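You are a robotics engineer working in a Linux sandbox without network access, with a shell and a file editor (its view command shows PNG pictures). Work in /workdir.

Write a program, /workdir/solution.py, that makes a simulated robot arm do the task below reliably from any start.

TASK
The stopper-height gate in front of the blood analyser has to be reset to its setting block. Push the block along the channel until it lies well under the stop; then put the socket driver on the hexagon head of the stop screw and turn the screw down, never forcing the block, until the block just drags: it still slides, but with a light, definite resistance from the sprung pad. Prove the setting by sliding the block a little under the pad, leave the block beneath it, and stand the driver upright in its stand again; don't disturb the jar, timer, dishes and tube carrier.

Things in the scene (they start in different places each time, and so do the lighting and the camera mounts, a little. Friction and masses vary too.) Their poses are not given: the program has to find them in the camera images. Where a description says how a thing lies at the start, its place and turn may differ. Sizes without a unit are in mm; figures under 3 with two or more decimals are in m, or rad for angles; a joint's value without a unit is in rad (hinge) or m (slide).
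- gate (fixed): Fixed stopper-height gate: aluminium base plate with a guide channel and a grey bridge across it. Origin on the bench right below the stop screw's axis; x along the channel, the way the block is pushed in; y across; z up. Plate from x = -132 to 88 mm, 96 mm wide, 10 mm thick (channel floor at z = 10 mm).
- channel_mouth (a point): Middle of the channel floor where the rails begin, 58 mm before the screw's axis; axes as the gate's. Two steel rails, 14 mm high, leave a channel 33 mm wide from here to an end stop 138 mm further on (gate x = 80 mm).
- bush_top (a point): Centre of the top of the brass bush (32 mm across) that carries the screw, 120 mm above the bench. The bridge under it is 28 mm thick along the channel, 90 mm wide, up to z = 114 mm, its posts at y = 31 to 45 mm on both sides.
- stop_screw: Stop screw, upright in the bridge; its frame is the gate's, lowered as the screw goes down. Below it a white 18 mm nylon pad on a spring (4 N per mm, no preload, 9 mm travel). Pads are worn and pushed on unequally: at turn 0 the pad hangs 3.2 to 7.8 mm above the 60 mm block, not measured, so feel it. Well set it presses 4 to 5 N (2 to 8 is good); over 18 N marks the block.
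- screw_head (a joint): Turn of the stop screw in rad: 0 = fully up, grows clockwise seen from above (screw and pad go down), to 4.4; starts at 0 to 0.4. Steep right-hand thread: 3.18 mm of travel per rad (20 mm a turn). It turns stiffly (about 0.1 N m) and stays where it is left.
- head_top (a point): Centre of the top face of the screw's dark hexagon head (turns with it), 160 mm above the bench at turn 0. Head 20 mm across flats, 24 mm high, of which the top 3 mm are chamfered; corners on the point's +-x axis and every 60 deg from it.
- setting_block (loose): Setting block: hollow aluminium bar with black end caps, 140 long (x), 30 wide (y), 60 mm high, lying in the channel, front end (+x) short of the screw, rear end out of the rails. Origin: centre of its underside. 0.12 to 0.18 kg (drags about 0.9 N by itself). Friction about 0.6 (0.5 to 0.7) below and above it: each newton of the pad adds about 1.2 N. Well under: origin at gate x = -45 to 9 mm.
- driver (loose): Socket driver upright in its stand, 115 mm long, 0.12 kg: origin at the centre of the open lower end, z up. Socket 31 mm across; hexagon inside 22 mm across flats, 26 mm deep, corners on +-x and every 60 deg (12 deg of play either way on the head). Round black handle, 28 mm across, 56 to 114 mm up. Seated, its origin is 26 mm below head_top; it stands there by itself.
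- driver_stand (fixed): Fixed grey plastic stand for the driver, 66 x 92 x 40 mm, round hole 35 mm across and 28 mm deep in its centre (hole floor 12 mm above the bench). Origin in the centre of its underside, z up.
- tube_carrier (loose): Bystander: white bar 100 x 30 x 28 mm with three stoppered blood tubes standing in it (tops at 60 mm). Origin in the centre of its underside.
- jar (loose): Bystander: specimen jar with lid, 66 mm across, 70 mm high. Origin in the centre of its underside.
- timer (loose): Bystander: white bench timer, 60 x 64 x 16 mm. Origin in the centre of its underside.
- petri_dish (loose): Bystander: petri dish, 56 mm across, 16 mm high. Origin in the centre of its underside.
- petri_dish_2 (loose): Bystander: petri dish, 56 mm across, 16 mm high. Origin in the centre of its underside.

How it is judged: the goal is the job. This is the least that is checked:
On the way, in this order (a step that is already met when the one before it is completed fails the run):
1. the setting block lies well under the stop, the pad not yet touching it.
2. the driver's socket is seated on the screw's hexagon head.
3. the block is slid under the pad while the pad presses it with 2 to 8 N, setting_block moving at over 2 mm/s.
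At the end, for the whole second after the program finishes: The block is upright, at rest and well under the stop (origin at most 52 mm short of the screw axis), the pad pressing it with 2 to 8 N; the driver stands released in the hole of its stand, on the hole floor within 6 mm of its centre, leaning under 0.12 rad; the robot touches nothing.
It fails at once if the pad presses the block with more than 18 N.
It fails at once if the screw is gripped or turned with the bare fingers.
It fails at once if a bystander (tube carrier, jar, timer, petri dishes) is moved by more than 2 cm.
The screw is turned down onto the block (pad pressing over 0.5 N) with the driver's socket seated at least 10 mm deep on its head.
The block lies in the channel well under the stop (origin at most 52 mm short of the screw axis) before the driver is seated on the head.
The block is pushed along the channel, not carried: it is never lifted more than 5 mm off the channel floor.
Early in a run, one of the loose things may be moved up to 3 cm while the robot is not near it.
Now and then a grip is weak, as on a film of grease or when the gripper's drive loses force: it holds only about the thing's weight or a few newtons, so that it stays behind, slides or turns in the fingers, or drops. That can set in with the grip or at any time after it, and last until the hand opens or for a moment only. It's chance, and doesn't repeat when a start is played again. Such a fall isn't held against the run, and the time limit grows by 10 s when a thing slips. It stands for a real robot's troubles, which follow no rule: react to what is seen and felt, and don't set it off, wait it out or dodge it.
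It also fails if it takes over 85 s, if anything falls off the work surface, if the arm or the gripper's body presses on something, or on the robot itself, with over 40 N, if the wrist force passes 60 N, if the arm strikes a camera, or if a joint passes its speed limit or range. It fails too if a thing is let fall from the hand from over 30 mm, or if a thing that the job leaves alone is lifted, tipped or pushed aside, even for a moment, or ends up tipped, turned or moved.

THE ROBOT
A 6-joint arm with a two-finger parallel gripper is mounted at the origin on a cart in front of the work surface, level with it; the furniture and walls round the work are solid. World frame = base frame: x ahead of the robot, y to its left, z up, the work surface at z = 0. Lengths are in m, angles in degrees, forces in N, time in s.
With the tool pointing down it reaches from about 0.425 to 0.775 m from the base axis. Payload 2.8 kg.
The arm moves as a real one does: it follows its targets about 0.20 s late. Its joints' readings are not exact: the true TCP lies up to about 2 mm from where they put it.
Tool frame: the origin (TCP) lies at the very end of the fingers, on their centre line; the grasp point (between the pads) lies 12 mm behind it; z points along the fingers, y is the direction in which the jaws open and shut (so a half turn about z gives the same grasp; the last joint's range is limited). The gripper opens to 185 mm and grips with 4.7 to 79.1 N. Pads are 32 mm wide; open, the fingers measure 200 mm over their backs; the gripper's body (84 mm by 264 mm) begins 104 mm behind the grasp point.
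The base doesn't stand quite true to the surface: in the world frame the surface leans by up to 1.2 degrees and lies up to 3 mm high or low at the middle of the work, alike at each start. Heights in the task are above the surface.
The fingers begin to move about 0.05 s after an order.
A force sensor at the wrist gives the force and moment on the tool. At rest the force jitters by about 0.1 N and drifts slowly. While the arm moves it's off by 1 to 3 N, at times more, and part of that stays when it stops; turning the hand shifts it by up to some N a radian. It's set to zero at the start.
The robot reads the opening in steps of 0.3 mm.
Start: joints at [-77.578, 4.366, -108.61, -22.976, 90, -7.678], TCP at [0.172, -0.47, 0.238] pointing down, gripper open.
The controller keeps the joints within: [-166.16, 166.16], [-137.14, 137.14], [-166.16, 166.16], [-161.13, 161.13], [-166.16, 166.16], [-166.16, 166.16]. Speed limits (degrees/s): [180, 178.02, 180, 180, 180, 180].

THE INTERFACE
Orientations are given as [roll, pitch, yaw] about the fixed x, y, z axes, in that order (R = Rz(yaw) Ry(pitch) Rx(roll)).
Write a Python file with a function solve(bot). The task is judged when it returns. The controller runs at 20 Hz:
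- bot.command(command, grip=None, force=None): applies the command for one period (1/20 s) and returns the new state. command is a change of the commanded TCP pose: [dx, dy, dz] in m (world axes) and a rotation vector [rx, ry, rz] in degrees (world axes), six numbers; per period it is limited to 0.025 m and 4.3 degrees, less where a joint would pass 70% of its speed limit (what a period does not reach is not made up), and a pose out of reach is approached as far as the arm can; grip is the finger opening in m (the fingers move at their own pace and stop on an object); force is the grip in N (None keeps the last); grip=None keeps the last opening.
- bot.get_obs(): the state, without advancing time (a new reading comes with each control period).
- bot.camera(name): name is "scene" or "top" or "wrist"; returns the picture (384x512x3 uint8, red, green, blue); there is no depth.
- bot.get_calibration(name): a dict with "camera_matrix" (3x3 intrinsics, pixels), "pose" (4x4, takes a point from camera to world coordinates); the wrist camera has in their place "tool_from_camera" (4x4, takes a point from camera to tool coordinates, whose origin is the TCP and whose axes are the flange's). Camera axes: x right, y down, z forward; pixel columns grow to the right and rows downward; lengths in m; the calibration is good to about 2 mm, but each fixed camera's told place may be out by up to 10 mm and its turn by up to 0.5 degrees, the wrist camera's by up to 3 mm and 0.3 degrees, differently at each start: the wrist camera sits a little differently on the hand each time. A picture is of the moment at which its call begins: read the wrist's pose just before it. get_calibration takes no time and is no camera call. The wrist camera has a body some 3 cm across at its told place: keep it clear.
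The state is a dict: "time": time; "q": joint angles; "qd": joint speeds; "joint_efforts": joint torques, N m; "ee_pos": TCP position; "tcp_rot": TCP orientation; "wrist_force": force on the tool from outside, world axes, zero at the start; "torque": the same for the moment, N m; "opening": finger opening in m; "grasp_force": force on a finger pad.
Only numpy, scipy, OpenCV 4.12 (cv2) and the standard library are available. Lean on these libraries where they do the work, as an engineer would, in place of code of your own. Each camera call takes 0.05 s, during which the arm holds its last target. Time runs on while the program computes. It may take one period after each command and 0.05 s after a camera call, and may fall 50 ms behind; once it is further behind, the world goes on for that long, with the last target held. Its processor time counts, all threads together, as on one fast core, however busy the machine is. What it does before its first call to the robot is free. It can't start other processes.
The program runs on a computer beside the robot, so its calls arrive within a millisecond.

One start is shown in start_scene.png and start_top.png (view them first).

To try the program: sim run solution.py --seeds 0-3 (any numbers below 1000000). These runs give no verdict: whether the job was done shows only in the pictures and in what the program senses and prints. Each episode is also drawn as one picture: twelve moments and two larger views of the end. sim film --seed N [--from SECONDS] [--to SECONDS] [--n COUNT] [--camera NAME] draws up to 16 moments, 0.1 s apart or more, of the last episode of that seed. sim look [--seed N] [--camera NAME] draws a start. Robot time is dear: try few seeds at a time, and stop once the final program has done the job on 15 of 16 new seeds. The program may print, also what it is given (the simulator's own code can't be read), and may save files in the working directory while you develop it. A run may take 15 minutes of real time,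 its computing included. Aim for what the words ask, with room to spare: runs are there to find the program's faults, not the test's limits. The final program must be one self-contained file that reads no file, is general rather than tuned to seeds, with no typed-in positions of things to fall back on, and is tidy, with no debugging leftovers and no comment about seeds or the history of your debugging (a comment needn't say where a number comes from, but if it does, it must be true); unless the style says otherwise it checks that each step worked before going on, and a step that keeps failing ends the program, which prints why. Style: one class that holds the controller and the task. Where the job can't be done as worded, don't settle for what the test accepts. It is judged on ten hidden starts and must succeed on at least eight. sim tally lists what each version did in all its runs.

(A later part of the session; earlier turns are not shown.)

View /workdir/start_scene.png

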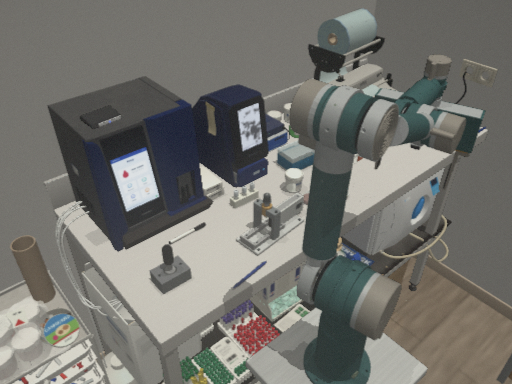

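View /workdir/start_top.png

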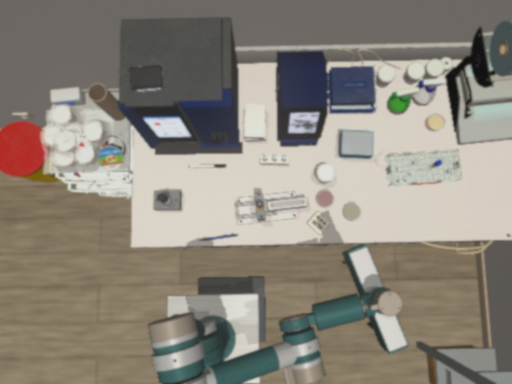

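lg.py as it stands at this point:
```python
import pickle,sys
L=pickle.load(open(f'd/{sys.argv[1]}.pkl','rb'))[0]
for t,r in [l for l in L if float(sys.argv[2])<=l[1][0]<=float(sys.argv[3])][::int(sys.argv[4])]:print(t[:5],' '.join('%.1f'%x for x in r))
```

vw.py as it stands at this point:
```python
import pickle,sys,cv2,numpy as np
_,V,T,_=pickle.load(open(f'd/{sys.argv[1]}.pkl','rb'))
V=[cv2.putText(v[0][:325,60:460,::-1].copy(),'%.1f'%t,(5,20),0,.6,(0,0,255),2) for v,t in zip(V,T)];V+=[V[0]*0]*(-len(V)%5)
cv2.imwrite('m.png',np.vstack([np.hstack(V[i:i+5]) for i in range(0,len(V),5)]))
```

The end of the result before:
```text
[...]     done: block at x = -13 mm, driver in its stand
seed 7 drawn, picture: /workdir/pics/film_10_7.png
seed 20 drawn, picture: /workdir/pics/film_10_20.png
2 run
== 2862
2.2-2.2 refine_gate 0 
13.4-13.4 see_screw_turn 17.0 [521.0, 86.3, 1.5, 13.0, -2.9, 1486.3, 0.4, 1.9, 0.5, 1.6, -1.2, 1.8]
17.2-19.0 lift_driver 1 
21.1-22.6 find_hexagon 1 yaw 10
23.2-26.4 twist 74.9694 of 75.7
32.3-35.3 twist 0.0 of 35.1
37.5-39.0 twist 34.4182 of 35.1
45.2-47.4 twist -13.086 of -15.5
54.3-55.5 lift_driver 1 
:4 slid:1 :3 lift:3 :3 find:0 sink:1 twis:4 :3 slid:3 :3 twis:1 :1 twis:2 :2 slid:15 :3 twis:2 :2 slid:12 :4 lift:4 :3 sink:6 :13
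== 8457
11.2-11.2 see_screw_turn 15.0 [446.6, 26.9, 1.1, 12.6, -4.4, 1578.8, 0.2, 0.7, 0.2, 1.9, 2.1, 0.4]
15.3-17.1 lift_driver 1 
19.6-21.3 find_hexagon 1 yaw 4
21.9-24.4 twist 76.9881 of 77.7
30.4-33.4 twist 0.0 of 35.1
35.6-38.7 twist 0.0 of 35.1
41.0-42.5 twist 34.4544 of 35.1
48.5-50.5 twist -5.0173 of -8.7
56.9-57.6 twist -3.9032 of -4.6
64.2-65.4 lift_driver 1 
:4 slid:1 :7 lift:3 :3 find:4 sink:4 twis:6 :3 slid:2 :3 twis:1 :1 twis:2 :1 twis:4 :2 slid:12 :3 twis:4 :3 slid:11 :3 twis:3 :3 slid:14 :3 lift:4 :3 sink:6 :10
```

```bash
cd /workdir; sed -n 9,30p d/9897.txt; python3 lg.py 9897 21 24.5 2; echo; python3 lg.py 9897 26.8 28 3;echo;  python3 lg.py 9897 32 37 3; echo S7; python3 lg.py 2862 32 35.3 4; echo S20;  python3 lg.py 8457 30 39 6; echo S1;  python3 lg.py 7871 41.6 44 2
```

```bash
cd /workdir; python3 lg.py 7871 28 63 2 | grep slide;echo; python3 lg.py 9897 5 61 1 | grep slide; python3 vw.py 9897
```

View /workdir/m.png

```text
11.5-11.5 see_block_centre -0.0364 
13.0-13.0 see_driver [0.2428 0.1126 0.012 ] sc 0.89
14.1-14.1 see_driver [0.2429 0.1127 0.012 ] sc 1.04
16.4-16.4 see_hang 0.067 sc 0.77
15.8-17.6 lift_driver 1 
18.9-18.9 see_hang 0.067 sc 0.79
20.4-20.4 see_block_centre -0.0367 
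20.4-22.3 find_hexagon 1 yaw -2
22.3-27.3 sink 0 ('left 7.8', [-0.5, -0.1, 208.1])
29.8-29.8 see_hang 0.065 sc 0.80
31.2-32.5 sink 1 ('left -0.2', [243.0, 112.4, 76.8])
32.9-32.9 see_driver [0.2433 0.1117 0.012 ] sc 1.03
33.5-33.5 see_driver [0.2433 0.1117 0.012 ] sc 1.03
35.7-35.7 see_hang 0.071 sc 0.76
35.2-36.6 lift_driver 0 
37.2-37.2 see_driver [0.2433 0.1105 0.012 ] sc 1.02
39.3-39.3 see_hang 0.066 sc 0.78
38.9-40.5 lift_driver 1 
41.9-41.9 see_hang 0.066 sc 0.81
43.2-43.2 see_block_centre -0.0367 
43.2-45.4 find_hexagon 1 yaw -6
45.4-46.1 sink 1 ('left 1.8', [-0.3, -0.2, 201.1])
find_ 21.0 0.0 0.0 223.6 -0.0 0.2 224.8 10.0 10.0 -0.1 0.2 -0.0 0.6 27.1 45.0
find_ 21.1 0.0 0.0 222.8 0.0 0.2 224.0 10.0 10.0 0.1 -0.0 0.1 1.3 27.1 45.0
find_ 21.2 0.0 -0.0 221.9 -0.0 0.2 223.1 10.0 10.0 0.0 -0.0 0.1 0.1 27.1 45.0
find_ 21.3 0.0 -0.0 221.1 -0.0 0.2 222.2 10.0 10.0 0.3 0.1 -0.2 1.8 27.1 45.0
find_ 21.4 0.0 -0.0 220.2 -0.0 0.2 221.4 10.0 10.0 0.2 -0.1 0.3 0.2 27.1 45.0
find_ 21.5 0.0 -0.0 219.4 -0.1 -0.0 220.8 10.0 10.0 -0.1 -0.1 1.2 0.1 27.1 45.0
find_ 21.6 0.0 -0.0 218.9 -0.1 -0.2 220.3 9.2 10.0 -0.0 0.3 3.8 -0.1 27.1 45.0
find_ 21.7 0.0 -0.0 218.9 -0.1 -0.3 219.8 7.6 9.7 -0.5 -0.2 2.8 1.1 27.1 45.0
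find_ 21.8 -0.0 -0.0 218.8 -0.2 -0.3 219.3 6.0 8.7 -0.7 -0.9 4.2 3.3 27.1 45.0
find_ 21.9 -0.0 -0.0 218.8 -0.2 -0.2 219.0 4.4 7.3 -1.1 -0.9 4.3 4.7 27.1 45.0
find_ 22.0 -0.1 -0.0 218.7 -0.2 -0.1 218.8 2.8 5.8 -1.1 -1.2 4.2 5.3 27.1 45.0
find_ 22.1 -0.1 -0.0 218.7 -0.2 -0.1 218.6 1.2 4.2 -1.6 -1.9 3.8 3.3 27.1 45.0
find_ 22.2 -0.2 -0.0 218.6 -0.1 0.1 218.4 -0.4 2.6 -1.4 -2.0 2.8 2.3 27.1 45.0
find_ 22.3 -0.2 -0.0 218.5 -0.1 0.2 218.2 -2.0 1.0 -1.2 -2.4 2.5 2.6 27.1 45.0
sink 22.4 -0.3 -0.1 215.2 -0.2 0.1 218.0 -2.0 -0.5 -1.2 -1.5 2.6 0.5 27.1 45.0
sink 22.5 -0.3 -0.1 211.9 -0.2 0.0 216.6 -2.0 -1.4 -1.5 -1.1 3.1 -0.6 27.1 45.0
sink 22.6 -0.3 -0.2 210.2 -0.2 0.1 214.1 -2.0 -1.8 -1.4 -1.0 3.8 -1.5 27.1 45.0
sink 22.7 -0.4 -0.2 210.0 -0.2 0.0 211.9 -2.0 -1.9 -1.1 -1.2 4.4 -1.4 27.1 45.0
sink 22.8 -0.4 -0.2 209.9 -0.2 0.0 210.5 -2.0 -2.0 -1.0 -1.2 4.7 -2.3 27.1 45.0
sink 22.9 -0.4 -0.3 209.8 -0.2 -0.1 210.0 -2.0 -2.0 -0.9 -0.9 5.2 -2.3 27.1 45.0
sink 23.0 -0.4 -0.3 209.7 -0.3 -0.1 209.7 -2.0 -2.0 -1.0 -0.6 5.5 -2.0 27.1 45.0
sink 23.1 -0.5 -0.3 209.7 -0.3 -0.1 209.6 -2.0 -2.0 -0.9 -0.5 5.5 -2.1 27.1 45.0
sink 23.2 -0.5 -0.3 209.7 -0.3 -0.1 209.5 -2.0 -2.0 -0.9 -0.4 5.6 -1.4 27.1 45.0
sink 23.3 -0.5 -0.3 209.6 -0.2 -0.1 209.4 -2.0 -2.0 -0.9 -0.6 5.7 -2.3 27.1 45.0
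sink 23.4 -0.5 -0.3 209.6 -0.3 -0.1 209.3 -2.0 -2.0 -0.9 -0.6 5.7 -2.4 27.1 45.0
sink 23.5 -0.5 -0.3 209.6 -0.3 -0.1 209.3 -2.0 -2.0 -0.9 -0.7 5.7 -2.1 27.1 45.0
sink 23.6 -0.5 -0.3 209.6 -0.3 -0.2 209.2 -2.0 -2.0 -0.8 -0.6 5.8 -2.0 27.1 45.0
sink 23.7 -0.5 -0.3 209.5 -0.2 -0.1 209.2 -2.0 -2.0 -1.0 -0.6 5.9 -1.9 27.1 45.0
sink 23.8 -0.5 -0.3 209.5 -0.3 -0.1 209.1 -2.0 -2.0 -1.0 -0.6 5.8 -1.8 27.1 45.0
sink 23.9 -0.6 -0.3 209.5 -0.2 -0.1 209.1 -2.0 -2.0 -0.9 -0.7 5.6 -0.5 27.1 45.0
sink 24.0 -0.6 -0.4 209.5 -0.2 -0.1 209.1 -2.0 -2.0 -1.1 -0.6 5.7 -1.2 27.1 45.0
sink 24.1 -0.6 -0.4 209.4 -0.3 -0.1 209.0 -2.0 -2.0 -0.2 -0.7 5.6 -1.4 27.1 45.0
sink 24.2 -0.6 -0.4 209.4 -0.4 -0.1 209.0 -2.0 -2.0 0.1 -0.8 5.6 -3.0 27.1 45.0
sink 24.3 -0.6 -0.4 209.4 -0.4 -0.2 209.0 -2.0 -2.0 0.2 -0.3 5.3 -1.9 27.1 45.0
sink 24.4 -0.6 -0.4 209.3 -0.4 -0.2 209.0 -2.0 -2.0 0.2 -0.2 5.6 -2.1 27.1 45.0
sink 24.5 -0.6 -0.4 209.3 -0.4 -0.1 208.9 -2.0 -2.0 -0.0 -0.6 5.6 -2.3 27.1 45.0

sink 26.8 -0.5 -0.4 208.7 -0.5 -0.2 208.1 -2.0 -2.0 0.9 -0.5 5.8 -2.6 27.1 45.0
sink 26.9 -0.5 -0.4 208.7 -0.5 -0.1 208.1 -2.0 -2.0 0.9 -0.5 5.8 -1.9 27.1 45.0
sink 27.1 -0.5 -0.4 208.7 -0.5 -0.2 208.1 -2.0 -2.0 1.1 -0.5 5.9 -3.7 27.1 45.0
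sink 27.2 -0.4 -0.4 208.7 -0.5 -0.1 208.1 -2.4 -2.0 1.0 -0.6 5.8 -2.6 27.1 45.0
 27.4 -0.4 -0.4 211.6 -0.5 -0.1 208.1 -2.4 -2.2 1.0 -0.7 4.9 -0.3 27.1 45.0
 27.6 -0.4 -0.4 223.2 -0.5 0.6 207.8 -2.4 -2.3 0.5 -4.8 2.9 -3.0 27.1 45.0
 27.7 -0.4 -0.4 237.7 -0.6 2.7 213.3 -2.4 -2.4 -0.1 -5.4 -6.0 -1.8 27.1 45.0
 27.9 -0.4 -0.4 251.2 -0.7 2.2 227.3 -2.4 -2.4 -0.3 0.6 -0.0 0.4 27.1 45.0
 28.0 -0.4 -0.4 257.0 -0.8 1.6 241.1 -2.4 -2.4 0.1 -0.1 0.0 -0.2 27.1 45.0

sink 32.0 242.9 112.5 81.9 242.7 112.7 88.0 10.0 10.0 0.1 0.1 -0.2 1.2 27.1 45.0
sink 32.1 242.9 112.5 77.9 242.8 112.7 82.8 10.0 10.0 0.1 0.1 0.2 -0.1 27.1 45.0
sink 32.3 242.9 112.5 76.2 242.8 113.0 78.4 10.0 10.0 0.0 -0.3 -0.4 -1.1 27.1 45.0
sink 32.5 242.9 112.5 74.6 243.0 112.4 76.8 10.0 10.0 -0.5 0.5 4.6 -0.2 27.1 45.0
 32.6 242.9 112.5 74.6 243.0 112.6 75.2 10.0 10.0 -0.3 0.1 1.1 1.0 39.0 0.0
 32.8 242.9 112.5 74.6 242.8 112.9 74.2 10.0 10.0 -0.0 -0.1 1.3 0.4 64.9 0.0
 33.0 242.9 112.5 73.5 242.9 112.7 74.3 10.0 10.0 -0.0 0.0 1.1 1.4 69.9 0.0
 33.1 242.9 112.5 70.1 243.0 112.4 73.5 10.0 10.0 0.3 0.0 1.6 -0.1 69.9 0.0
 33.2 242.9 112.5 69.0 242.8 112.8 70.4 10.0 10.0 0.2 -0.4 0.9 -0.1 69.9 0.0
 33.4 242.9 112.5 69.0 242.7 113.0 68.7 10.0 10.0 0.2 -0.1 1.0 -0.3 69.9 0.0
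 33.6 243.0 112.4 70.4 242.8 112.7 68.7 10.0 10.0 0.0 -0.2 1.0 -0.4 69.9 0.0
 33.8 243.2 111.9 74.6 242.8 112.8 68.7 10.0 10.0 0.1 -0.8 1.4 -0.5 69.9 0.0
 33.9 243.3 111.7 76.0 242.0 115.0 69.7 10.0 10.0 -0.4 0.1 0.8 0.6 69.9 0.0
 34.0 243.3 111.7 76.0 242.8 112.9 74.0 10.0 10.0 0.1 -0.2 1.3 0.0 69.9 0.0
 34.2 243.3 111.7 76.0 243.1 112.4 75.0 10.0 10.0 0.1 -0.1 0.9 -0.3 69.9 0.0
 34.4 243.3 111.7 76.0 243.2 112.2 75.3 10.0 10.0 0.0 -0.3 1.0 0.2 69.9 0.0
 34.5 243.3 111.7 76.0 243.3 112.0 75.5 10.0 10.0 -0.0 -0.1 1.1 -0.2 69.9 0.0
 34.6 243.3 111.9 75.7 243.3 112.0 75.6 10.0 10.0 -0.1 -0.1 1.1 -0.3 69.9 0.0
 34.8 243.3 111.7 76.0 243.3 112.0 75.7 10.0 10.0 0.1 0.0 0.9 0.8 69.9 0.0
 35.0 243.3 111.7 76.0 243.4 111.7 76.0 10.0 10.0 -0.1 -0.1 1.0 0.3 58.3 0.0
 35.1 243.3 111.7 76.0 243.4 111.7 76.1 10.0 10.0 0.0 -0.1 1.0 0.9 31.2 0.0
 35.2 243.3 111.7 76.0 243.4 111.7 76.1 10.0 10.0 -0.4 -0.1 1.2 0.1 27.1 45.0
lift_ 35.4 243.3 111.7 80.5 243.3 112.0 76.3 10.0 10.0 0.1 -0.0 -0.3 0.4 27.8 9.1
lift_ 35.5 243.3 111.7 85.0 243.4 112.0 79.5 10.0 10.0 -0.3 -0.1 0.3 -0.3 27.8 8.9
lift_ 35.7 243.3 111.7 89.5 243.5 111.8 84.1 10.0 10.0 -0.1 0.2 -0.3 0.3 27.1 45.0
lift_ 35.9 243.3 111.7 86.3 243.7 111.4 88.9 10.0 10.0 -0.1 0.0 0.5 -0.7 27.1 45.0
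lift_ 36.0 243.3 111.7 79.2 243.8 111.1 88.6 10.0 10.0 -0.3 1.0 0.6 0.6 27.1 45.0
lift_ 36.2 243.3 111.7 76.0 244.2 109.8 83.8 10.0 10.0 -3.0 3.1 2.6 0.0 27.1 45.0
lift_ 36.4 243.3 111.7 76.0 244.6 108.6 80.9 10.0 10.0 -6.5 11.2 27.9 4.7 27.1 45.0
lift_ 36.5 243.3 111.7 76.0 243.8 110.7 77.4 10.0 10.0 0.0 -0.1 0.8 0.9 47.7 0.0
 36.6 243.2 111.9 74.6 243.6 111.2 76.6 10.0 10.0 -0.0 0.1 0.9 0.5 68.3 0.0
 36.8 243.0 112.4 70.4 243.6 111.3 75.4 10.0 10.0 0.1 -0.1 1.4 -0.3 69.9 0.0
 37.0 242.9 112.5 69.0 243.2 112.2 71.5 10.0 10.0 0.4 -0.2 1.1 1.3 69.9 0.0
S7
 32.0 0.0 -0.0 192.9 0.3 0.2 192.4 -77.3 -77.3 0.1 -0.0 0.0 -0.1 58.3 0.0
 32.2 0.0 -0.0 192.9 0.3 0.3 192.4 -77.3 -77.3 -0.2 -0.1 0.3 0.0 27.1 45.0
twist 32.4 0.0 -0.0 192.9 0.3 0.3 192.4 -79.8 -77.4 -0.1 -0.2 0.2 4.1 27.5 19.3
twist 32.6 0.0 0.0 192.9 0.3 0.3 192.3 -84.8 -80.4 -0.1 0.0 0.9 3.4 27.5 18.4
twist 32.8 0.0 0.0 192.9 0.2 0.3 192.1 -89.8 -85.1 -0.3 -0.6 0.4 2.4 27.5 18.4
twist 33.0 0.0 0.0 192.9 0.2 0.3 192.0 -94.8 -90.0 0.3 -0.5 0.3 3.9 27.5 18.4
twist 33.2 0.0 0.0 192.9 0.2 0.3 192.0 -99.8 -95.0 -0.4 -0.6 -0.2 3.9 27.5 18.4
twist 33.4 0.0 0.0 192.9 0.3 0.3 192.0 -104.8 -100.0 0.0 -0.8 -0.3 4.1 27.5 18.4
twist 33.6 -0.0 -0.0 192.9 0.2 0.3 191.9 -109.8 -105.0 -0.4 -0.2 0.2 4.2 27.5 18.4
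twist 33.8 -0.0 -0.0 192.9 0.2 0.3 192.0 -114.8 -110.0 -0.2 -0.3 0.6 5.0 27.5 18.4
twist 34.0 -0.0 -0.0 192.9 0.2 0.3 191.9 -119.8 -115.0 -0.4 -0.1 -0.0 5.1 27.5 18.4
twist 34.2 -0.0 -0.0 192.9 0.2 0.3 191.8 -124.8 -120.0 -0.7 -0.3 0.2 3.6 27.5 18.4
twist 34.4 -0.0 -0.0 192.9 0.2 0.3 191.8 -129.8 -125.0 0.0 -0.4 -0.0 4.0 27.5 18.4
twist 34.6 -0.0 -0.0 192.9 0.2 0.3 191.8 -134.8 -130.0 -0.1 -0.3 0.2 5.0 27.5 18.4
twist 34.8 -0.0 -0.0 192.9 0.2 0.3 191.8 -138.1 -134.9 -0.6 0.0 0.3 5.1 27.5 18.4
twist 35.0 -0.0 -0.0 192.9 0.3 0.3 191.8 -138.4 -137.6 -0.3 -0.5 0.0 5.2 27.5 18.4
twist 35.2 -0.0 -0.0 192.9 0.2 0.6 191.6 -138.4 -138.2 -0.5 0.3 -0.3 2.2 48.0 0.0
S20
 30.0 0.0 0.0 192.9 -0.0 0.1 192.7 -72.0 -72.0 0.1 -0.1 -0.1 -0.1 69.9 0.0
 30.3 0.0 0.0 192.9 0.0 0.0 192.6 -72.0 -72.0 0.5 -1.2 -1.3 1.7 27.1 45.0
twist 30.6 0.0 -0.0 192.9 0.0 0.0 192.6 -77.0 -73.3 0.6 -0.6 -0.1 1.2 27.8 6.3
twist 30.9 0.0 -0.0 192.9 0.0 0.0 192.6 -84.5 -79.8 -0.2 -0.6 -0.1 0.5 27.8 6.2
twist 31.2 0.0 -0.0 192.9 0.0 0.0 192.6 -92.0 -87.2 0.2 -0.4 -0.4 -0.7 27.8 6.2
twist 31.5 0.0 -0.0 192.9 -0.0 0.0 192.6 -99.5 -94.7 -0.1 -0.2 0.3 -2.9 27.8 6.2
twist 31.8 0.0 -0.0 192.9 0.0 0.0 192.6 -107.0 -102.2 0.1 -0.3 -0.3 -1.6 27.8 6.2
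twist 32.1 0.0 -0.0 192.9 -0.0 0.0 192.6 -114.5 -109.7 0.4 -0.2 -0.4 -2.9 27.8 6.2
twist 32.4 0.0 -0.0 192.9 0.0 0.0 192.6 -122.0 -117.2 0.0 -0.0 -0.0 -5.6 27.8 6.2
twist 32.7 0.0 -0.0 192.9 0.0 0.1 192.4 -129.5 -124.7 0.2 0.3 0.3 -5.9 27.8 6.2
twist 33.0 0.0 -0.0 192.9 0.0 0.1 192.3 -133.0 -131.4 -0.1 -0.0 -0.4 -6.9 27.8 6.2
twist 33.3 0.0 -0.0 192.9 0.1 0.6 191.9 -133.1 -132.9 0.1 0.0 0.1 -9.1 48.0 0.0
 33.6 0.0 -0.0 193.7 0.2 1.0 191.7 -125.9 -132.0 0.0 -0.1 -0.5 -9.6 69.9 0.0
 33.9 0.0 -0.0 196.2 0.2 0.9 192.2 -104.3 -117.6 -0.4 0.1 -0.0 -6.1 69.9 0.0
 34.2 0.0 -0.0 198.7 0.2 1.0 193.6 -82.8 -96.6 -0.3 -0.8 0.1 -3.0 69.9 0.0
 34.5 0.0 0.0 198.5 0.3 1.0 195.8 -72.0 -77.4 -0.1 0.2 -0.7 1.1 69.9 0.0
 34.8 0.0 0.0 192.9 0.0 -1.4 197.1 -72.0 -72.4 -0.1 -0.2 0.2 0.3 69.9 0.0
 35.1 0.0 0.0 192.9 0.1 -0.1 193.0 -72.0 -72.0 0.0 0.2 0.1 -0.3 69.9 0.0
 35.4 0.0 0.0 192.9 0.1 0.0 192.7 -72.0 -72.0 -0.0 -0.2 0.0 0.0 49.6 0.0
twist 35.7 0.0 -0.0 192.9 0.1 0.0 192.6 -73.2 -72.0 0.4 -0.9 -0.6 -0.3 27.5 27.6
twist 36.0 0.0 -0.0 192.9 0.1 -0.0 192.6 -80.7 -76.1 0.3 -0.7 -0.1 1.9 27.5 17.3
twist 36.3 0.0 -0.0 192.9 0.1 -0.0 192.7 -88.2 -83.4 0.3 -1.1 -0.0 1.6 27.5 17.3
twist 36.6 0.0 -0.0 192.9 0.1 -0.0 192.6 -95.7 -90.9 0.0 -0.8 -0.0 0.8 27.5 17.3
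twist 36.9 0.0 -0.0 192.9 0.1 -0.0 192.6 -103.2 -98.4 0.5 -0.9 0.2 -0.9 27.5 17.3
twist 37.2 0.0 -0.1 192.9 0.1 -0.0 192.6 -110.7 -105.9 0.2 -0.4 -0.3 -0.9 27.5 17.3
twist 37.5 0.0 -0.1 192.9 0.1 0.0 192.4 -118.2 -113.4 -0.0 -0.6 0.3 -0.9 27.5 17.3
twist 37.8 0.0 -0.1 192.9 0.1 0.0 192.3 -125.7 -120.9 -0.3 -0.6 0.5 -4.8 27.5 17.3
twist 38.1 0.0 -0.1 192.9 0.1 0.1 192.3 -132.5 -128.3 -0.0 -0.4 0.7 -6.2 27.5 17.3
twist 38.4 0.0 -0.1 192.9 0.1 0.1 192.3 -133.1 -132.5 -0.3 -0.5 0.4 -5.9 27.5 17.3
twist 38.7 0.0 -0.1 192.9 0.2 0.8 191.7 -133.1 -133.0 0.0 -0.1 -0.0 -8.9 65.2 0.0
 39.0 0.0 -0.1 194.5 0.2 0.4 192.3 -118.7 -129.0 -0.2 0.1 0.0 -9.2 69.9 0.0
S1
 41.6 0.0 0.0 193.1 0.1 0.2 192.6 -84.4 -84.4 0.0 -0.0 -0.1 -0.9 31.2 0.0
 41.7 0.0 0.0 193.1 0.1 0.2 192.6 -84.4 -84.4 -0.0 -0.4 -0.8 0.0 27.1 45.0
twist 41.8 0.0 0.0 193.1 0.1 0.2 192.6 -83.1 -84.4 0.0 -0.3 -0.7 -0.8 27.5 26.9
twist 41.9 0.0 0.0 193.1 0.1 0.1 192.6 -80.6 -84.0 0.2 -0.4 -0.6 -3.3 27.8 16.0
twist 42.0 0.0 0.0 193.1 0.1 0.2 192.7 -78.9 -82.4 0.2 -0.4 -1.2 -3.0 27.8 15.9
twist 42.1 0.0 0.0 193.1 0.1 0.1 192.8 -77.2 -80.6 -0.2 -0.0 -0.8 -2.7 27.8 15.9
twist 42.2 0.0 0.0 193.1 0.1 0.1 192.9 -75.4 -78.9 -0.2 -0.2 -0.5 -3.5 27.8 15.9
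twist 42.3 0.0 0.0 193.1 0.1 0.1 192.9 -73.7 -77.1 -0.2 -0.7 -0.4 -3.5 27.8 15.9
twist 42.4 -0.0 -0.0 193.1 0.1 0.1 192.9 -71.9 -75.3 -0.3 -0.1 -0.3 -3.2 27.8 15.9
twist 42.5 -0.0 -0.0 193.1 0.1 0.1 193.0 -70.1 -73.6 -0.3 -0.4 -0.4 -3.4 27.8 15.9
twist 42.6 -0.0 -0.0 193.1 0.1 0.1 193.0 -68.4 -71.8 0.1 -0.2 -0.3 -3.1 27.8 15.9
twist 42.7 -0.0 -0.0 193.1 0.1 0.1 193.0 -66.6 -70.1 -0.1 -0.6 -0.5 -3.0 27.8 15.9
twist 42.8 -0.0 -0.0 193.1 0.1 0.1 193.0 -64.9 -68.3 -0.1 -0.4 -0.5 -3.5 27.8 15.9
twist 42.9 -0.0 -0.0 193.1 0.1 0.1 193.0 -63.1 -66.6 0.3 -0.4 -0.5 -2.9 27.8 15.9
twist 43.0 -0.0 -0.0 193.1 0.1 0.1 193.0 -61.4 -64.8 -0.5 -0.4 -0.4 -3.8 27.8 15.9
twist 43.1 -0.0 -0.0 193.1 0.1 0.1 193.0 -59.6 -63.0 0.2 -0.0 -0.5 -4.2 27.8 15.9
twist 43.2 -0.0 -0.0 193.1 0.1 0.1 193.0 -57.9 -61.3 0.5 -0.3 -0.5 -3.9 27.8 15.9
twist 43.3 -0.0 -0.0 193.1 0.1 0.1 193.1 -56.1 -59.5 0.5 -0.5 -0.3 -4.1 27.8 15.9
twist 43.4 0.0 -0.0 193.1 0.1 0.1 193.1 -54.3 -57.8 -0.3 -0.0 -0.4 -4.0 27.8 15.9
twist 43.5 0.0 -0.0 193.1 0.1 0.1 193.1 -53.5 -56.0 0.1 -0.5 -0.1 -2.9 27.8 15.9
twist 43.6 0.0 -0.0 193.1 0.1 0.1 193.1 -53.3 -54.7 0.2 -0.2 -0.2 -3.1 27.8 15.9
twist 43.7 0.0 -0.0 193.1 0.1 0.1 193.1 -53.2 -53.9 -0.2 -0.4 -0.2 -3.7 27.8 15.9
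twist 43.8 0.0 -0.0 193.1 0.1 0.1 193.0 -53.2 -53.5 -0.1 0.1 -0.2 -0.4 31.8 0.0
twist 43.9 0.0 -0.0 193.1 0.1 0.1 193.1 -53.2 -53.3 -0.3 0.0 -0.3 -0.1 48.0 0.0
twist 44.0 0.0 -0.0 193.1 0.1 0.1 193.0 -53.2 -53.3 -0.2 0.1 -0.1 -0.0 65.2 0.0
```

```text
slide 28.9 -132.9 -0.0 38.0 -134.5 -0.1 38.2 -81.8 -81.8 0.1 -0.1 -0.0 -0.5 0.3 0.0
slide 29.0 -130.4 -0.0 38.0 -133.9 -0.1 37.9 -81.8 -81.8 -0.0 -0.3 0.2 -0.7 0.3 0.0
slide 29.1 -128.7 -0.0 38.0 -132.2 0.1 37.7 -81.8 -81.8 -0.0 -0.1 -0.2 -0.1 0.3 0.0
slide 29.2 -127.7 -0.0 38.0 -130.2 0.3 37.3 -81.8 -81.8 0.1 0.1 0.0 -0.7 0.3 0.0
slide 29.3 -126.7 -0.0 38.0 -128.6 0.4 37.0 -81.8 -81.8 0.0 0.2 -0.1 -0.9 0.3 0.0
slide 29.4 -125.7 -0.0 38.0 -128.2 0.4 37.0 -81.8 -81.8 -4.9 0.2 0.0 2.1 0.3 2.5
slide 29.5 -124.7 -0.0 38.0 -128.1 0.5 37.0 -81.8 -81.9 -7.5 0.2 0.3 4.3 0.3 3.8
slide 29.6 -123.7 -0.0 38.0 -127.8 0.6 37.0 -81.8 -81.9 -9.0 0.1 0.8 4.4 0.3 4.4
slide 29.7 -122.7 0.0 38.0 -127.1 0.5 37.0 -81.8 -81.9 -9.5 0.2 1.7 4.1 0.3 4.8
slide 29.8 -121.7 0.0 38.0 -126.4 0.4 37.0 -81.8 -82.0 -10.3 0.6 2.9 5.2 0.3 5.1
slide 29.9 -120.7 0.0 38.0 -125.6 0.3 37.0 -81.8 -82.0 -10.8 0.5 4.1 5.4 0.3 5.4
slide 30.0 -119.7 0.0 38.0 -124.8 0.2 37.0 -81.8 -82.0 -10.6 0.0 3.7 5.1 0.3 5.3
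slide 30.1 -118.7 0.0 38.0 -123.8 0.3 37.0 -81.8 -82.0 -10.5 0.5 3.8 3.8 0.3 5.3
slide 30.2 -117.7 0.0 38.0 -122.8 0.3 37.0 -81.8 -82.0 -10.5 0.4 3.5 4.6 0.3 5.3
slide 30.3 -116.7 0.0 38.0 -121.8 0.3 37.0 -81.8 -82.0 -10.5 0.1 3.8 4.5 0.3 5.3
slide 30.4 -122.7 0.0 38.0 -121.0 0.3 37.0 -81.8 -82.0 -9.9 -0.1 3.7 3.1 0.3 5.3
slide 30.5 -128.7 0.0 38.0 -121.0 0.3 37.0 -81.8 -82.0 -5.7 -1.0 3.7 0.8 0.3 3.0
slide 37.6 -124.5 -0.0 38.0 -127.1 -0.2 38.1 -81.8 -81.8 -0.2 0.0 -0.0 0.1 0.3 0.0
slide 37.7 -122.0 -0.0 38.0 -126.0 -0.1 37.9 -81.8 -81.8 -0.2 0.2 0.1 0.1 0.3 0.0
slide 37.8 -121.0 -0.0 38.0 -123.9 0.1 37.5 -81.8 -81.8 0.1 0.0 0.1 -0.6 0.3 0.0
slide 37.9 -120.0 -0.0 38.0 -122.0 0.3 37.2 -81.8 -81.8 -0.0 0.2 -0.0 -0.1 0.3 0.0
slide 38.0 -119.0 -0.0 38.0 -120.9 0.3 37.0 -81.8 -81.8 -4.6 -0.0 -0.7 1.7 0.3 2.2
slide 38.1 -118.0 -0.0 38.0 -120.8 0.3 37.1 -81.8 -81.9 -7.8 0.4 -0.7 3.7 0.3 3.8
slide 38.2 -117.0 -0.0 38.0 -120.1 0.3 37.1 -81.8 -81.9 -7.9 0.1 -0.3 3.5 0.3 3.9
slide 38.3 -116.0 -0.0 38.0 -119.3 0.2 37.1 -81.8 -81.9 -8.7 0.4 1.0 5.0 0.3 4.2
slide 38.4 -115.0 0.0 38.0 -118.7 0.1 37.0 -81.8 -81.9 -9.4 0.5 2.1 5.4 0.3 4.5
slide 38.5 -114.0 0.0 38.0 -117.9 0.1 37.0 -81.8 -81.9 -9.9 0.5 3.2 5.4 0.3 4.8
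slide 38.6 -113.0 0.0 38.0 -117.2 -0.0 37.0 -81.8 -82.0 -10.3 0.7 4.2 5.4 0.3 5.1
slide 38.7 -112.0 0.0 38.0 -116.4 -0.2 37.1 -81.8 -82.0 -10.9 0.7 5.5 6.7 0.3 5.4
slide 38.8 -111.0 0.0 38.0 -115.6 -0.2 37.0 -81.8 -82.0 -11.1 0.3 5.5 5.9 0.3 5.4
slide 38.9 -110.0 0.0 38.0 -114.5 -0.2 37.1 -81.8 -82.0 -10.8 0.6 4.6 4.7 0.3 5.3
slide 39.0 -116.0 0.0 38.0 -113.8 -0.1 37.0 -81.8 -82.0 -10.3 0.1 5.1 5.1 0.3 5.3
slide 39.1 -122.0 0.0 38.0 -113.8 -0.1 37.0 -81.8 -82.0 -5.8 -0.9 4.6 1.5 0.3 2.9
slide 46.4 -117.2 -0.0 38.0 -119.9 -0.2 38.2 -81.8 -81.8 -0.0 -0.0 0.0 1.0 0.3 0.0
slide 46.5 -114.7 -0.0 38.0 -118.8 -0.1 37.9 -81.8 -81.8 0.0 0.3 0.3 -0.7 0.3 0.0
slide 46.6 -113.7 -0.0 38.0 -116.7 0.1 37.6 -81.8 -81.8 -0.1 0.2 0.1 0.3 0.3 0.0
slide 46.7 -112.7 -0.0 38.0 -115.0 0.3 37.3 -81.8 -81.8 -0.2 -0.1 -0.1 -0.4 0.3 0.0
slide 46.8 -111.7 -0.0 38.0 -113.7 0.4 37.1 -81.8 -81.8 -3.2 -0.4 0.0 1.6 0.3 1.8
slide 46.9 -110.7 0.0 38.0 -113.7 0.4 37.1 -81.8 -81.9 -6.8 -0.4 -0.9 2.8 0.3 3.4
slide 47.0 -109.7 0.0 38.0 -113.5 0.5 37.2 -81.8 -81.9 -7.9 0.0 0.3 3.4 0.3 3.9
slide 47.1 -108.7 0.0 38.0 -112.8 0.4 37.1 -81.8 -81.9 -8.4 0.1 1.1 3.1 0.3 4.2
slide 47.2 -107.7 0.0 38.0 -112.0 0.4 37.1 -81.8 -81.9 -9.2 0.5 2.3 4.9 0.3 4.5
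slide 47.3 -106.7 0.0 38.0 -111.3 0.3 37.1 -81.8 -81.9 -9.8 0.6 3.2 4.9 0.3 4.8
slide 47.4 -105.7 0.0 38.0 -110.5 0.2 37.1 -81.8 -82.0 -10.4 0.4 4.4 5.7 0.3 5.1
slide 47.5 -104.7 0.0 38.0 -109.7 0.1 37.1 -81.8 -82.0 -10.9 0.3 5.5 6.2 0.3 5.4
slide 47.6 -103.7 0.0 38.0 -109.0 0.0 37.1 -81.8 -82.0 -11.4 0.4 6.4 8.0 0.3 5.6
slide 47.7 -102.7 0.0 38.0 -108.0 0.0 37.1 -81.8 -82.0 -10.7 0.2 5.2 4.9 0.3 5.4
slide 47.8 -105.2 0.0 38.0 -107.0 0.0 37.1 -81.8 -82.0 -10.6 0.1 5.4 5.3 0.3 5.4
slide 47.9 -111.2 0.0 38.0 -106.7 0.0 37.1 -81.8 -82.0 -10.3 0.0 5.4 5.4 0.3 5.1
slide 48.0 -117.2 0.0 38.0 -106.8 0.1 37.0 -81.8 -81.8 0.5 -0.3 0.5 1.4 0.3 0.0
slide 53.3 -110.2 -0.0 38.0 -112.8 -0.2 38.1 -81.8 -81.8 -0.2 0.0 0.2 -0.0 0.3 0.0
slide 53.4 -107.7 -0.0 38.0 -111.7 -0.1 37.9 -81.8 -81.8 -0.3 0.3 0.2 -0.8 0.3 0.0
slide 53.5 -105.9 -0.0 38.0 -109.6 0.1 37.6 -81.8 -81.8 0.0 0.1 -0.1 0.6 0.3 0.0
slide 53.6 -104.9 -0.0 38.0 -107.5 0.3 37.2 -81.8 -81.8 -0.2 -0.1 -0.2 0.0 0.3 0.0
slide 53.7 -103.9 -0.0 38.0 -106.4 0.3 37.2 -81.8 -81.8 -6.2 -0.0 -1.0 2.1 0.3 3.1
slide 53.8 -102.9 -0.0 38.0 -105.8 0.3 37.1 -81.8 -81.9 -7.1 0.3 -0.4 3.5 0.3 3.4
slide 53.9 -101.9 -0.0 38.0 -105.1 0.3 37.1 -81.8 -81.9 -8.1 0.7 0.9 2.8 0.3 3.9
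slide 54.0 -100.9 -0.0 38.0 -104.6 0.3 37.1 -81.8 -81.9 -9.2 1.1 2.5 5.3 0.3 4.5
slide 54.1 -99.9 0.0 38.0 -104.1 0.2 37.1 -81.8 -81.9 -10.7 2.0 3.7 6.9 0.3 5.1
slide 54.2 -98.9 0.0 38.0 -103.6 0.2 37.1 -81.8 -82.0 -11.3 2.5 5.1 8.8 0.3 5.7
slide 54.3 -97.9 0.0 38.0 -103.0 0.3 37.1 -81.8 -82.0 -12.7 3.1 6.8 10.1 0.3 6.3
slide 54.4 -96.9 0.0 38.0 -102.5 0.2 37.1 -81.8 -82.0 -13.9 3.5 8.2 10.0 0.3 6.8
slide 54.5 -95.9 0.0 38.0 -101.9 0.2 37.1 -81.8 -82.0 -14.6 4.2 9.4 11.8 0.3 7.4
slide 54.6 -94.9 0.0 38.0 -101.1 0.2 37.1 -81.8 -82.0 -14.1 3.8 8.5 11.3 0.3 6.9
slide 54.7 -97.4 0.0 38.0 -99.9 0.2 37.1 -81.8 -82.0 -13.6 3.3 8.2 9.6 0.3 6.8
slide 54.8 -103.4 0.0 38.0 -99.7 0.2 37.1 -81.8 -82.0 -13.1 2.9 8.1 9.5 0.3 6.4
slide 54.9 -109.4 0.0 38.0 -99.7 0.2 37.0 -81.8 -81.9 -3.3 -0.7 2.4 1.1 0.3 1.6
slide 60.4 -103.2 -0.0 38.0 -105.9 -0.1 38.1 -81.8 -81.8 -0.2 -0.1 -0.2 0.1 0.3 0.0
slide 60.5 -100.7 -0.0 38.0 -104.8 -0.0 37.9 -81.8 -81.8 -0.5 0.0 -0.1 0.7 0.3 0.0
slide 60.6 -99.7 -0.0 38.0 -102.8 0.2 37.6 -81.8 -81.8 -0.0 0.1 0.0 0.6 0.3 0.0
slide 60.7 -98.7 -0.0 38.0 -101.0 0.3 37.3 -81.8 -81.8 0.3 -0.1 -0.0 0.2 0.3 0.0
slide 60.8 -97.7 -0.0 38.0 -99.7 0.4 37.1 -81.8 -81.8 -0.1 0.2 0.1 -0.4 0.3 0.0
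slide 60.9 -96.7 -0.0 38.0 -99.2 0.4 37.1 -81.8 -81.8 -5.6 1.3 0.6 4.4 0.3 2.8
slide 61.0 -95.7 -0.0 38.0 -98.7 0.4 37.1 -81.8 -81.9 -7.2 2.0 2.4 6.0 0.3 3.6
slide 61.1 -94.7 0.0 38.0 -98.2 0.4 37.1 -81.8 -81.9 -8.1 2.9 3.7 8.2 0.3 4.1
slide 61.2 -93.7 0.0 38.0 -97.7 0.4 37.1 -81.8 -81.9 -9.3 3.4 5.1 8.5 0.3 4.7
slide 61.3 -92.7 0.0 38.0 -97.1 0.4 37.1 -81.8 -82.0 -10.6 3.6 6.4 10.7 0.3 5.2
slide 61.4 -91.7 0.0 38.0 -96.4 0.3 37.1 -81.8 -82.0 -11.1 4.4 7.0 10.3 0.3 5.5
slide 61.5 -90.7 0.0 38.0 -95.5 0.3 37.1 -81.8 -82.0 -11.0 3.8 7.0 9.9 0.3 5.4
slide 61.6 -89.7 0.0 38.0 -94.5 0.3 37.0 -81.8 -82.0 -11.7 3.9 8.1 10.5 0.3 5.7
slide 61.7 -88.7 0.0 38.0 -93.5 0.2 36.9 -81.8 -82.0 -10.6 3.1 7.4 8.2 0.3 5.3
slide 61.8 -94.7 0.0 38.0 -92.7 0.2 36.9 -81.8 -82.0 -9.8 2.6 7.2 7.5 0.3 5.1
slide 61.9 -100.7 0.0 38.0 -92.7 0.2 36.8 -81.8 -82.0 -5.6 0.3 4.8 2.9 0.3 2.9

slide 6.2 -132.5 0.0 38.0 -137.4 -0.2 38.7 -98.9 -98.9 -0.6 0.4 -0.5 -0.9 0.3 0.4
slide 6.3 -132.0 0.0 38.0 -135.9 -0.2 38.8 -98.9 -98.9 -0.8 0.3 -0.6 -1.8 0.3 0.4
slide 6.3 -131.5 -0.0 38.0 -134.7 -0.2 38.7 -98.9 -98.9 -0.6 0.1 -0.4 0.2 0.3 0.4
slide 6.4 -131.0 -0.0 38.0 -133.9 -0.2 38.8 -98.9 -98.9 -0.8 0.1 -0.7 -1.1 0.3 0.4
slide 6.5 -130.5 -0.0 38.0 -133.2 -0.2 38.8 -98.9 -98.9 -0.7 0.2 -0.6 -0.4 0.3 0.4
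slide 6.5 -130.0 -0.0 38.0 -132.6 -0.2 38.7 -98.9 -98.9 -0.8 0.3 -0.6 -0.7 0.3 0.4
slide 6.5 -129.5 -0.0 38.0 -132.0 -0.2 38.8 -98.9 -98.9 -1.0 0.3 -0.6 0.7 0.3 0.4
slide 6.6 -129.0 -0.0 38.0 -131.5 -0.2 38.7 -98.9 -98.9 -0.9 0.2 -0.6 -0.4 0.3 0.4
slide 6.7 -128.5 -0.0 38.0 -131.0 -0.2 38.8 -98.9 -98.9 -0.8 -0.0 -0.7 -0.1 0.3 0.4
slide 6.7 -128.0 -0.0 38.0 -130.4 -0.2 38.7 -98.9 -98.9 -0.7 -0.1 -0.5 -0.4 0.3 0.4
slide 6.8 -127.5 -0.0 38.0 -130.0 -0.2 38.8 -98.9 -98.9 -0.7 0.0 -0.5 -0.7 0.3 0.4
slide 6.8 -127.0 -0.0 38.0 -129.4 -0.2 38.8 -98.9 -98.9 -0.8 0.2 -0.6 0.5 0.3 0.4
slide 6.8 -126.5 -0.0 38.0 -128.9 -0.2 38.8 -98.9 -98.9 -0.8 -0.1 -0.5 -0.2 0.3 0.4
slide 6.9 -126.0 -0.0 38.0 -128.4 -0.2 38.8 -98.9 -98.9 -0.9 0.3 -0.2 -0.5 0.3 0.4
slide 7.0 -125.5 -0.0 38.0 -127.8 -0.2 38.8 -98.9 -98.9 -0.8 0.2 -0.4 -1.1 0.3 0.4
slide 7.0 -125.0 -0.0 38.0 -127.3 -0.2 38.8 -98.9 -98.9 -0.6 0.2 -0.6 0.6 0.3 0.4
slide 7.0 -124.5 -0.0 38.0 -126.8 -0.2 38.8 -98.9 -98.9 -1.0 0.1 -0.5 -0.8 0.3 0.4
slide 7.1 -127.5 -0.0 38.0 -126.3 -0.2 38.8 -98.9 -98.9 -0.5 0.1 -0.5 -0.5 0.3 0.4
slide 7.2 -130.5 -0.0 38.0 -126.1 -0.2 38.8 -98.9 -98.9 -0.2 0.2 -0.6 -0.6 0.3 0.4
slide 7.2 -133.5 -0.0 38.0 -126.0 -0.2 38.7 -98.9 -98.9 -0.4 0.0 -0.5 -1.2 0.3 0.4
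slide 7.2 -136.5 -0.0 38.0 -126.2 -0.1 38.8 -98.9 -98.9 0.7 0.1 -0.1 -0.8 0.3 0.0
slide 7.3 -139.5 -0.0 38.0 -127.3 0.1 38.8 -98.9 -98.8 0.5 -0.0 -0.1 -0.2 0.3 0.0
slide 51.8 -127.2 -0.0 38.0 -128.7 -0.0 38.0 -99.0 -99.0 -0.2 -0.0 -0.1 0.5 0.3 0.0
slide 51.8 -125.9 -0.0 38.0 -128.5 0.0 37.8 -99.0 -99.0 -0.3 -0.1 0.0 0.9 0.3 0.0
slide 51.9 -124.7 -0.0 38.0 -128.1 0.0 37.7 -99.0 -99.0 -0.6 0.1 0.0 -1.4 0.3 0.0
slide 51.9 -123.4 -0.0 38.0 -127.4 0.1 37.6 -99.0 -99.0 -0.3 0.2 -0.1 0.8 0.3 0.0
slide 52.0 -122.2 -0.0 38.0 -126.4 0.2 37.4 -99.0 -99.0 -0.3 0.2 -0.2 1.3 0.3 0.0
slide 52.0 -121.7 -0.0 38.0 -125.3 0.3 37.2 -99.0 -99.0 -0.2 -0.2 0.3 0.6 0.3 0.0
slide 52.0 -121.2 -0.0 38.0 -124.2 0.4 37.0 -99.0 -99.0 -0.1 0.2 -0.3 1.7 0.3 0.0
slide 52.1 -120.7 -0.0 38.0 -123.2 0.5 36.8 -99.0 -99.0 0.2 -0.1 -0.1 -0.2 0.3 0.0
slide 52.1 -120.2 0.0 38.0 -122.4 0.5 36.6 -99.0 -99.0 -2.9 0.5 0.8 1.3 0.3 1.2
slide 52.2 -119.7 0.0 38.0 -121.8 0.4 36.6 -99.0 -99.0 -1.9 0.2 0.8 1.6 0.3 1.0
slide 52.2 -119.2 0.0 38.0 -121.4 0.3 36.6 -99.0 -99.0 -2.5 0.2 1.5 1.4 0.3 1.2
slide 52.3 -118.7 0.0 38.0 -121.0 0.3 36.6 -99.0 -99.0 -3.3 0.1 2.4 2.9 0.3 1.4
slide 52.4 -118.2 0.0 38.0 -120.5 0.3 36.5 -99.0 -99.0 -3.0 0.1 2.0 0.5 0.3 1.4
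slide 52.4 -117.7 0.0 38.0 -120.0 0.4 36.4 -99.0 -99.0 -3.0 0.0 2.3 0.2 0.3 1.4
slide 52.5 -117.2 0.0 38.0 -119.4 0.5 36.2 -99.0 -99.0 -3.2 -0.1 2.7 -0.4 0.3 1.4
slide 52.5 -116.7 0.0 38.0 -118.8 0.6 36.2 -99.0 -99.0 -2.7 -0.2 1.7 -0.2 0.3 1.2
slide 52.5 -116.2 0.0 38.0 -118.1 0.7 36.2 -99.0 -99.0 -1.7 -0.3 0.3 -0.7 0.3 0.7
slide 52.6 -115.7 0.0 38.0 -117.4 0.8 36.2 -99.0 -99.0 -1.2 -0.1 -0.3 0.9 0.3 0.5
slide 52.6 -115.2 0.0 38.0 -116.7 0.9 36.3 -99.0 -99.0 -0.7 -0.2 -0.6 -0.2 0.3 0.4
slide 52.7 -114.7 0.0 38.0 -116.1 0.9 36.4 -99.0 -99.0 -0.8 0.0 -0.7 1.5 0.3 0.4
slide 52.8 -117.7 0.0 38.0 -115.7 0.8 36.6 -99.0 -99.0 -0.6 0.1 -1.1 -1.3 0.3 0.3
slide 52.8 -120.7 0.0 38.0 -115.4 0.6 36.8 -99.0 -99.0 -0.2 -0.3 -0.7 -0.0 0.3 0.3
slide 52.9 -123.7 0.0 38.0 -115.4 0.6 36.8 -99.0 -99.0 -0.7 -0.3 -0.6 0.8 0.3 0.4
slide 52.9 -126.7 0.0 38.0 -115.6 0.7 36.8 -99.0 -99.0 0.3 -0.3 0.0 -0.4 0.3 0.0
slide 53.0 -129.7 0.0 38.0 -116.8 0.9 36.9 -99.0 -98.8 0.3 -0.4 -0.0 1.2 0.3 0.0
slide 59.0 -120.2 -0.0 38.0 -120.7 -0.2 37.9 -99.0 -98.9 -0.1 0.1 0.0 0.8 0.3 0.0
slide 59.0 -118.9 -0.0 38.0 -120.7 -0.1 37.8 -99.0 -98.9 0.0 0.0 0.1 1.0 0.3 0.0
slide 59.1 -117.7 -0.0 38.0 -120.6 -0.0 37.7 -99.0 -98.9 -0.3 -0.0 0.1 -0.2 0.3 0.0
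slide 59.1 -116.4 -0.0 38.0 -120.6 0.1 37.6 -99.0 -99.0 -0.2 -0.1 0.3 1.0 0.3 0.0
slide 59.2 -115.2 -0.0 38.0 -120.4 0.4 37.4 -99.0 -99.1 -0.3 -0.0 0.1 0.2 0.3 0.0
slide 59.2 -114.7 -0.0 38.0 -119.7 0.5 37.2 -99.0 -99.1 -0.3 0.1 0.1 -0.2 0.3 0.0
slide 59.3 -114.2 -0.0 38.0 -118.6 0.6 37.0 -99.0 -99.1 0.1 -0.2 -0.1 1.4 0.3 0.0
slide 59.4 -113.7 0.0 38.0 -117.5 0.7 36.8 -99.0 -99.1 -0.2 0.1 0.1 -0.1 0.3 0.0
slide 59.4 -113.2 0.0 38.0 -116.4 0.7 36.7 -99.0 -99.1 0.0 -0.4 0.3 0.0 0.3 0.0
slide 59.5 -112.7 0.0 38.0 -115.5 0.7 36.5 -99.0 -99.1 -0.3 -0.2 0.1 0.3 0.3 0.0
slide 59.5 -112.2 0.0 38.0 -114.8 0.6 36.5 -99.0 -99.1 -2.2 0.1 0.8 0.9 0.3 0.8
slide 59.5 -111.7 0.0 38.0 -114.2 0.5 36.5 -99.0 -99.1 -2.5 0.3 1.4 0.1 0.3 1.1
slide 59.6 -111.2 0.0 38.0 -113.7 0.5 36.5 -99.0 -99.0 -3.0 0.2 2.4 2.0 0.3 1.3
slide 59.6 -110.7 0.0 38.0 -113.3 0.4 36.5 -99.0 -99.0 -3.2 0.0 2.9 1.7 0.3 1.5
slide 59.7 -110.2 0.0 38.0 -112.8 0.4 36.5 -99.0 -99.0 -2.9 -0.3 2.3 1.6 0.3 1.4
slide 59.8 -109.7 0.0 38.0 -112.1 0.5 36.3 -99.0 -99.0 -3.0 -0.3 2.1 0.5 0.3 1.4
slide 59.8 -109.2 0.0 38.0 -111.5 0.6 36.3 -99.0 -99.0 -2.3 0.1 1.0 -0.4 0.3 0.9
slide 59.9 -108.7 0.0 38.0 -110.7 0.7 36.3 -99.0 -99.0 -1.5 -0.2 0.1 -1.1 0.3 0.7
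slide 59.9 -108.2 0.0 38.0 -110.0 0.8 36.3 -99.0 -99.0 -1.3 -0.4 -0.4 0.4 0.3 0.5
slide 60.0 -107.7 0.0 38.0 -109.3 0.9 36.4 -99.0 -99.0 -1.1 -0.0 -0.7 -0.1 0.3 0.4
slide 60.0 -110.7 0.0 38.0 -108.7 0.9 36.5 -99.0 -99.0 -1.0 -0.3 -0.7 -0.6 0.3 0.4
slide 60.0 -113.7 0.0 38.0 -108.4 0.8 36.6 -99.0 -99.0 -0.5 -0.5 -0.8 0.3 0.3 0.3
slide 60.1 -116.7 0.0 38.0 -108.5 0.8 36.7 -99.0 -99.0 -0.9 -0.3 -0.5 0.3 0.3 0.4
slide 60.1 -119.7 0.0 38.0 -108.6 0.8 36.7 -99.0 -98.9 0.5 -0.6 0.0 -0.4 0.3 0.0
slide 60.2 -122.7 0.0 38.0 -109.8 1.0 36.7 -99.0 -98.8 0.9 -0.3 0.2 0.3 0.3 0.0
```

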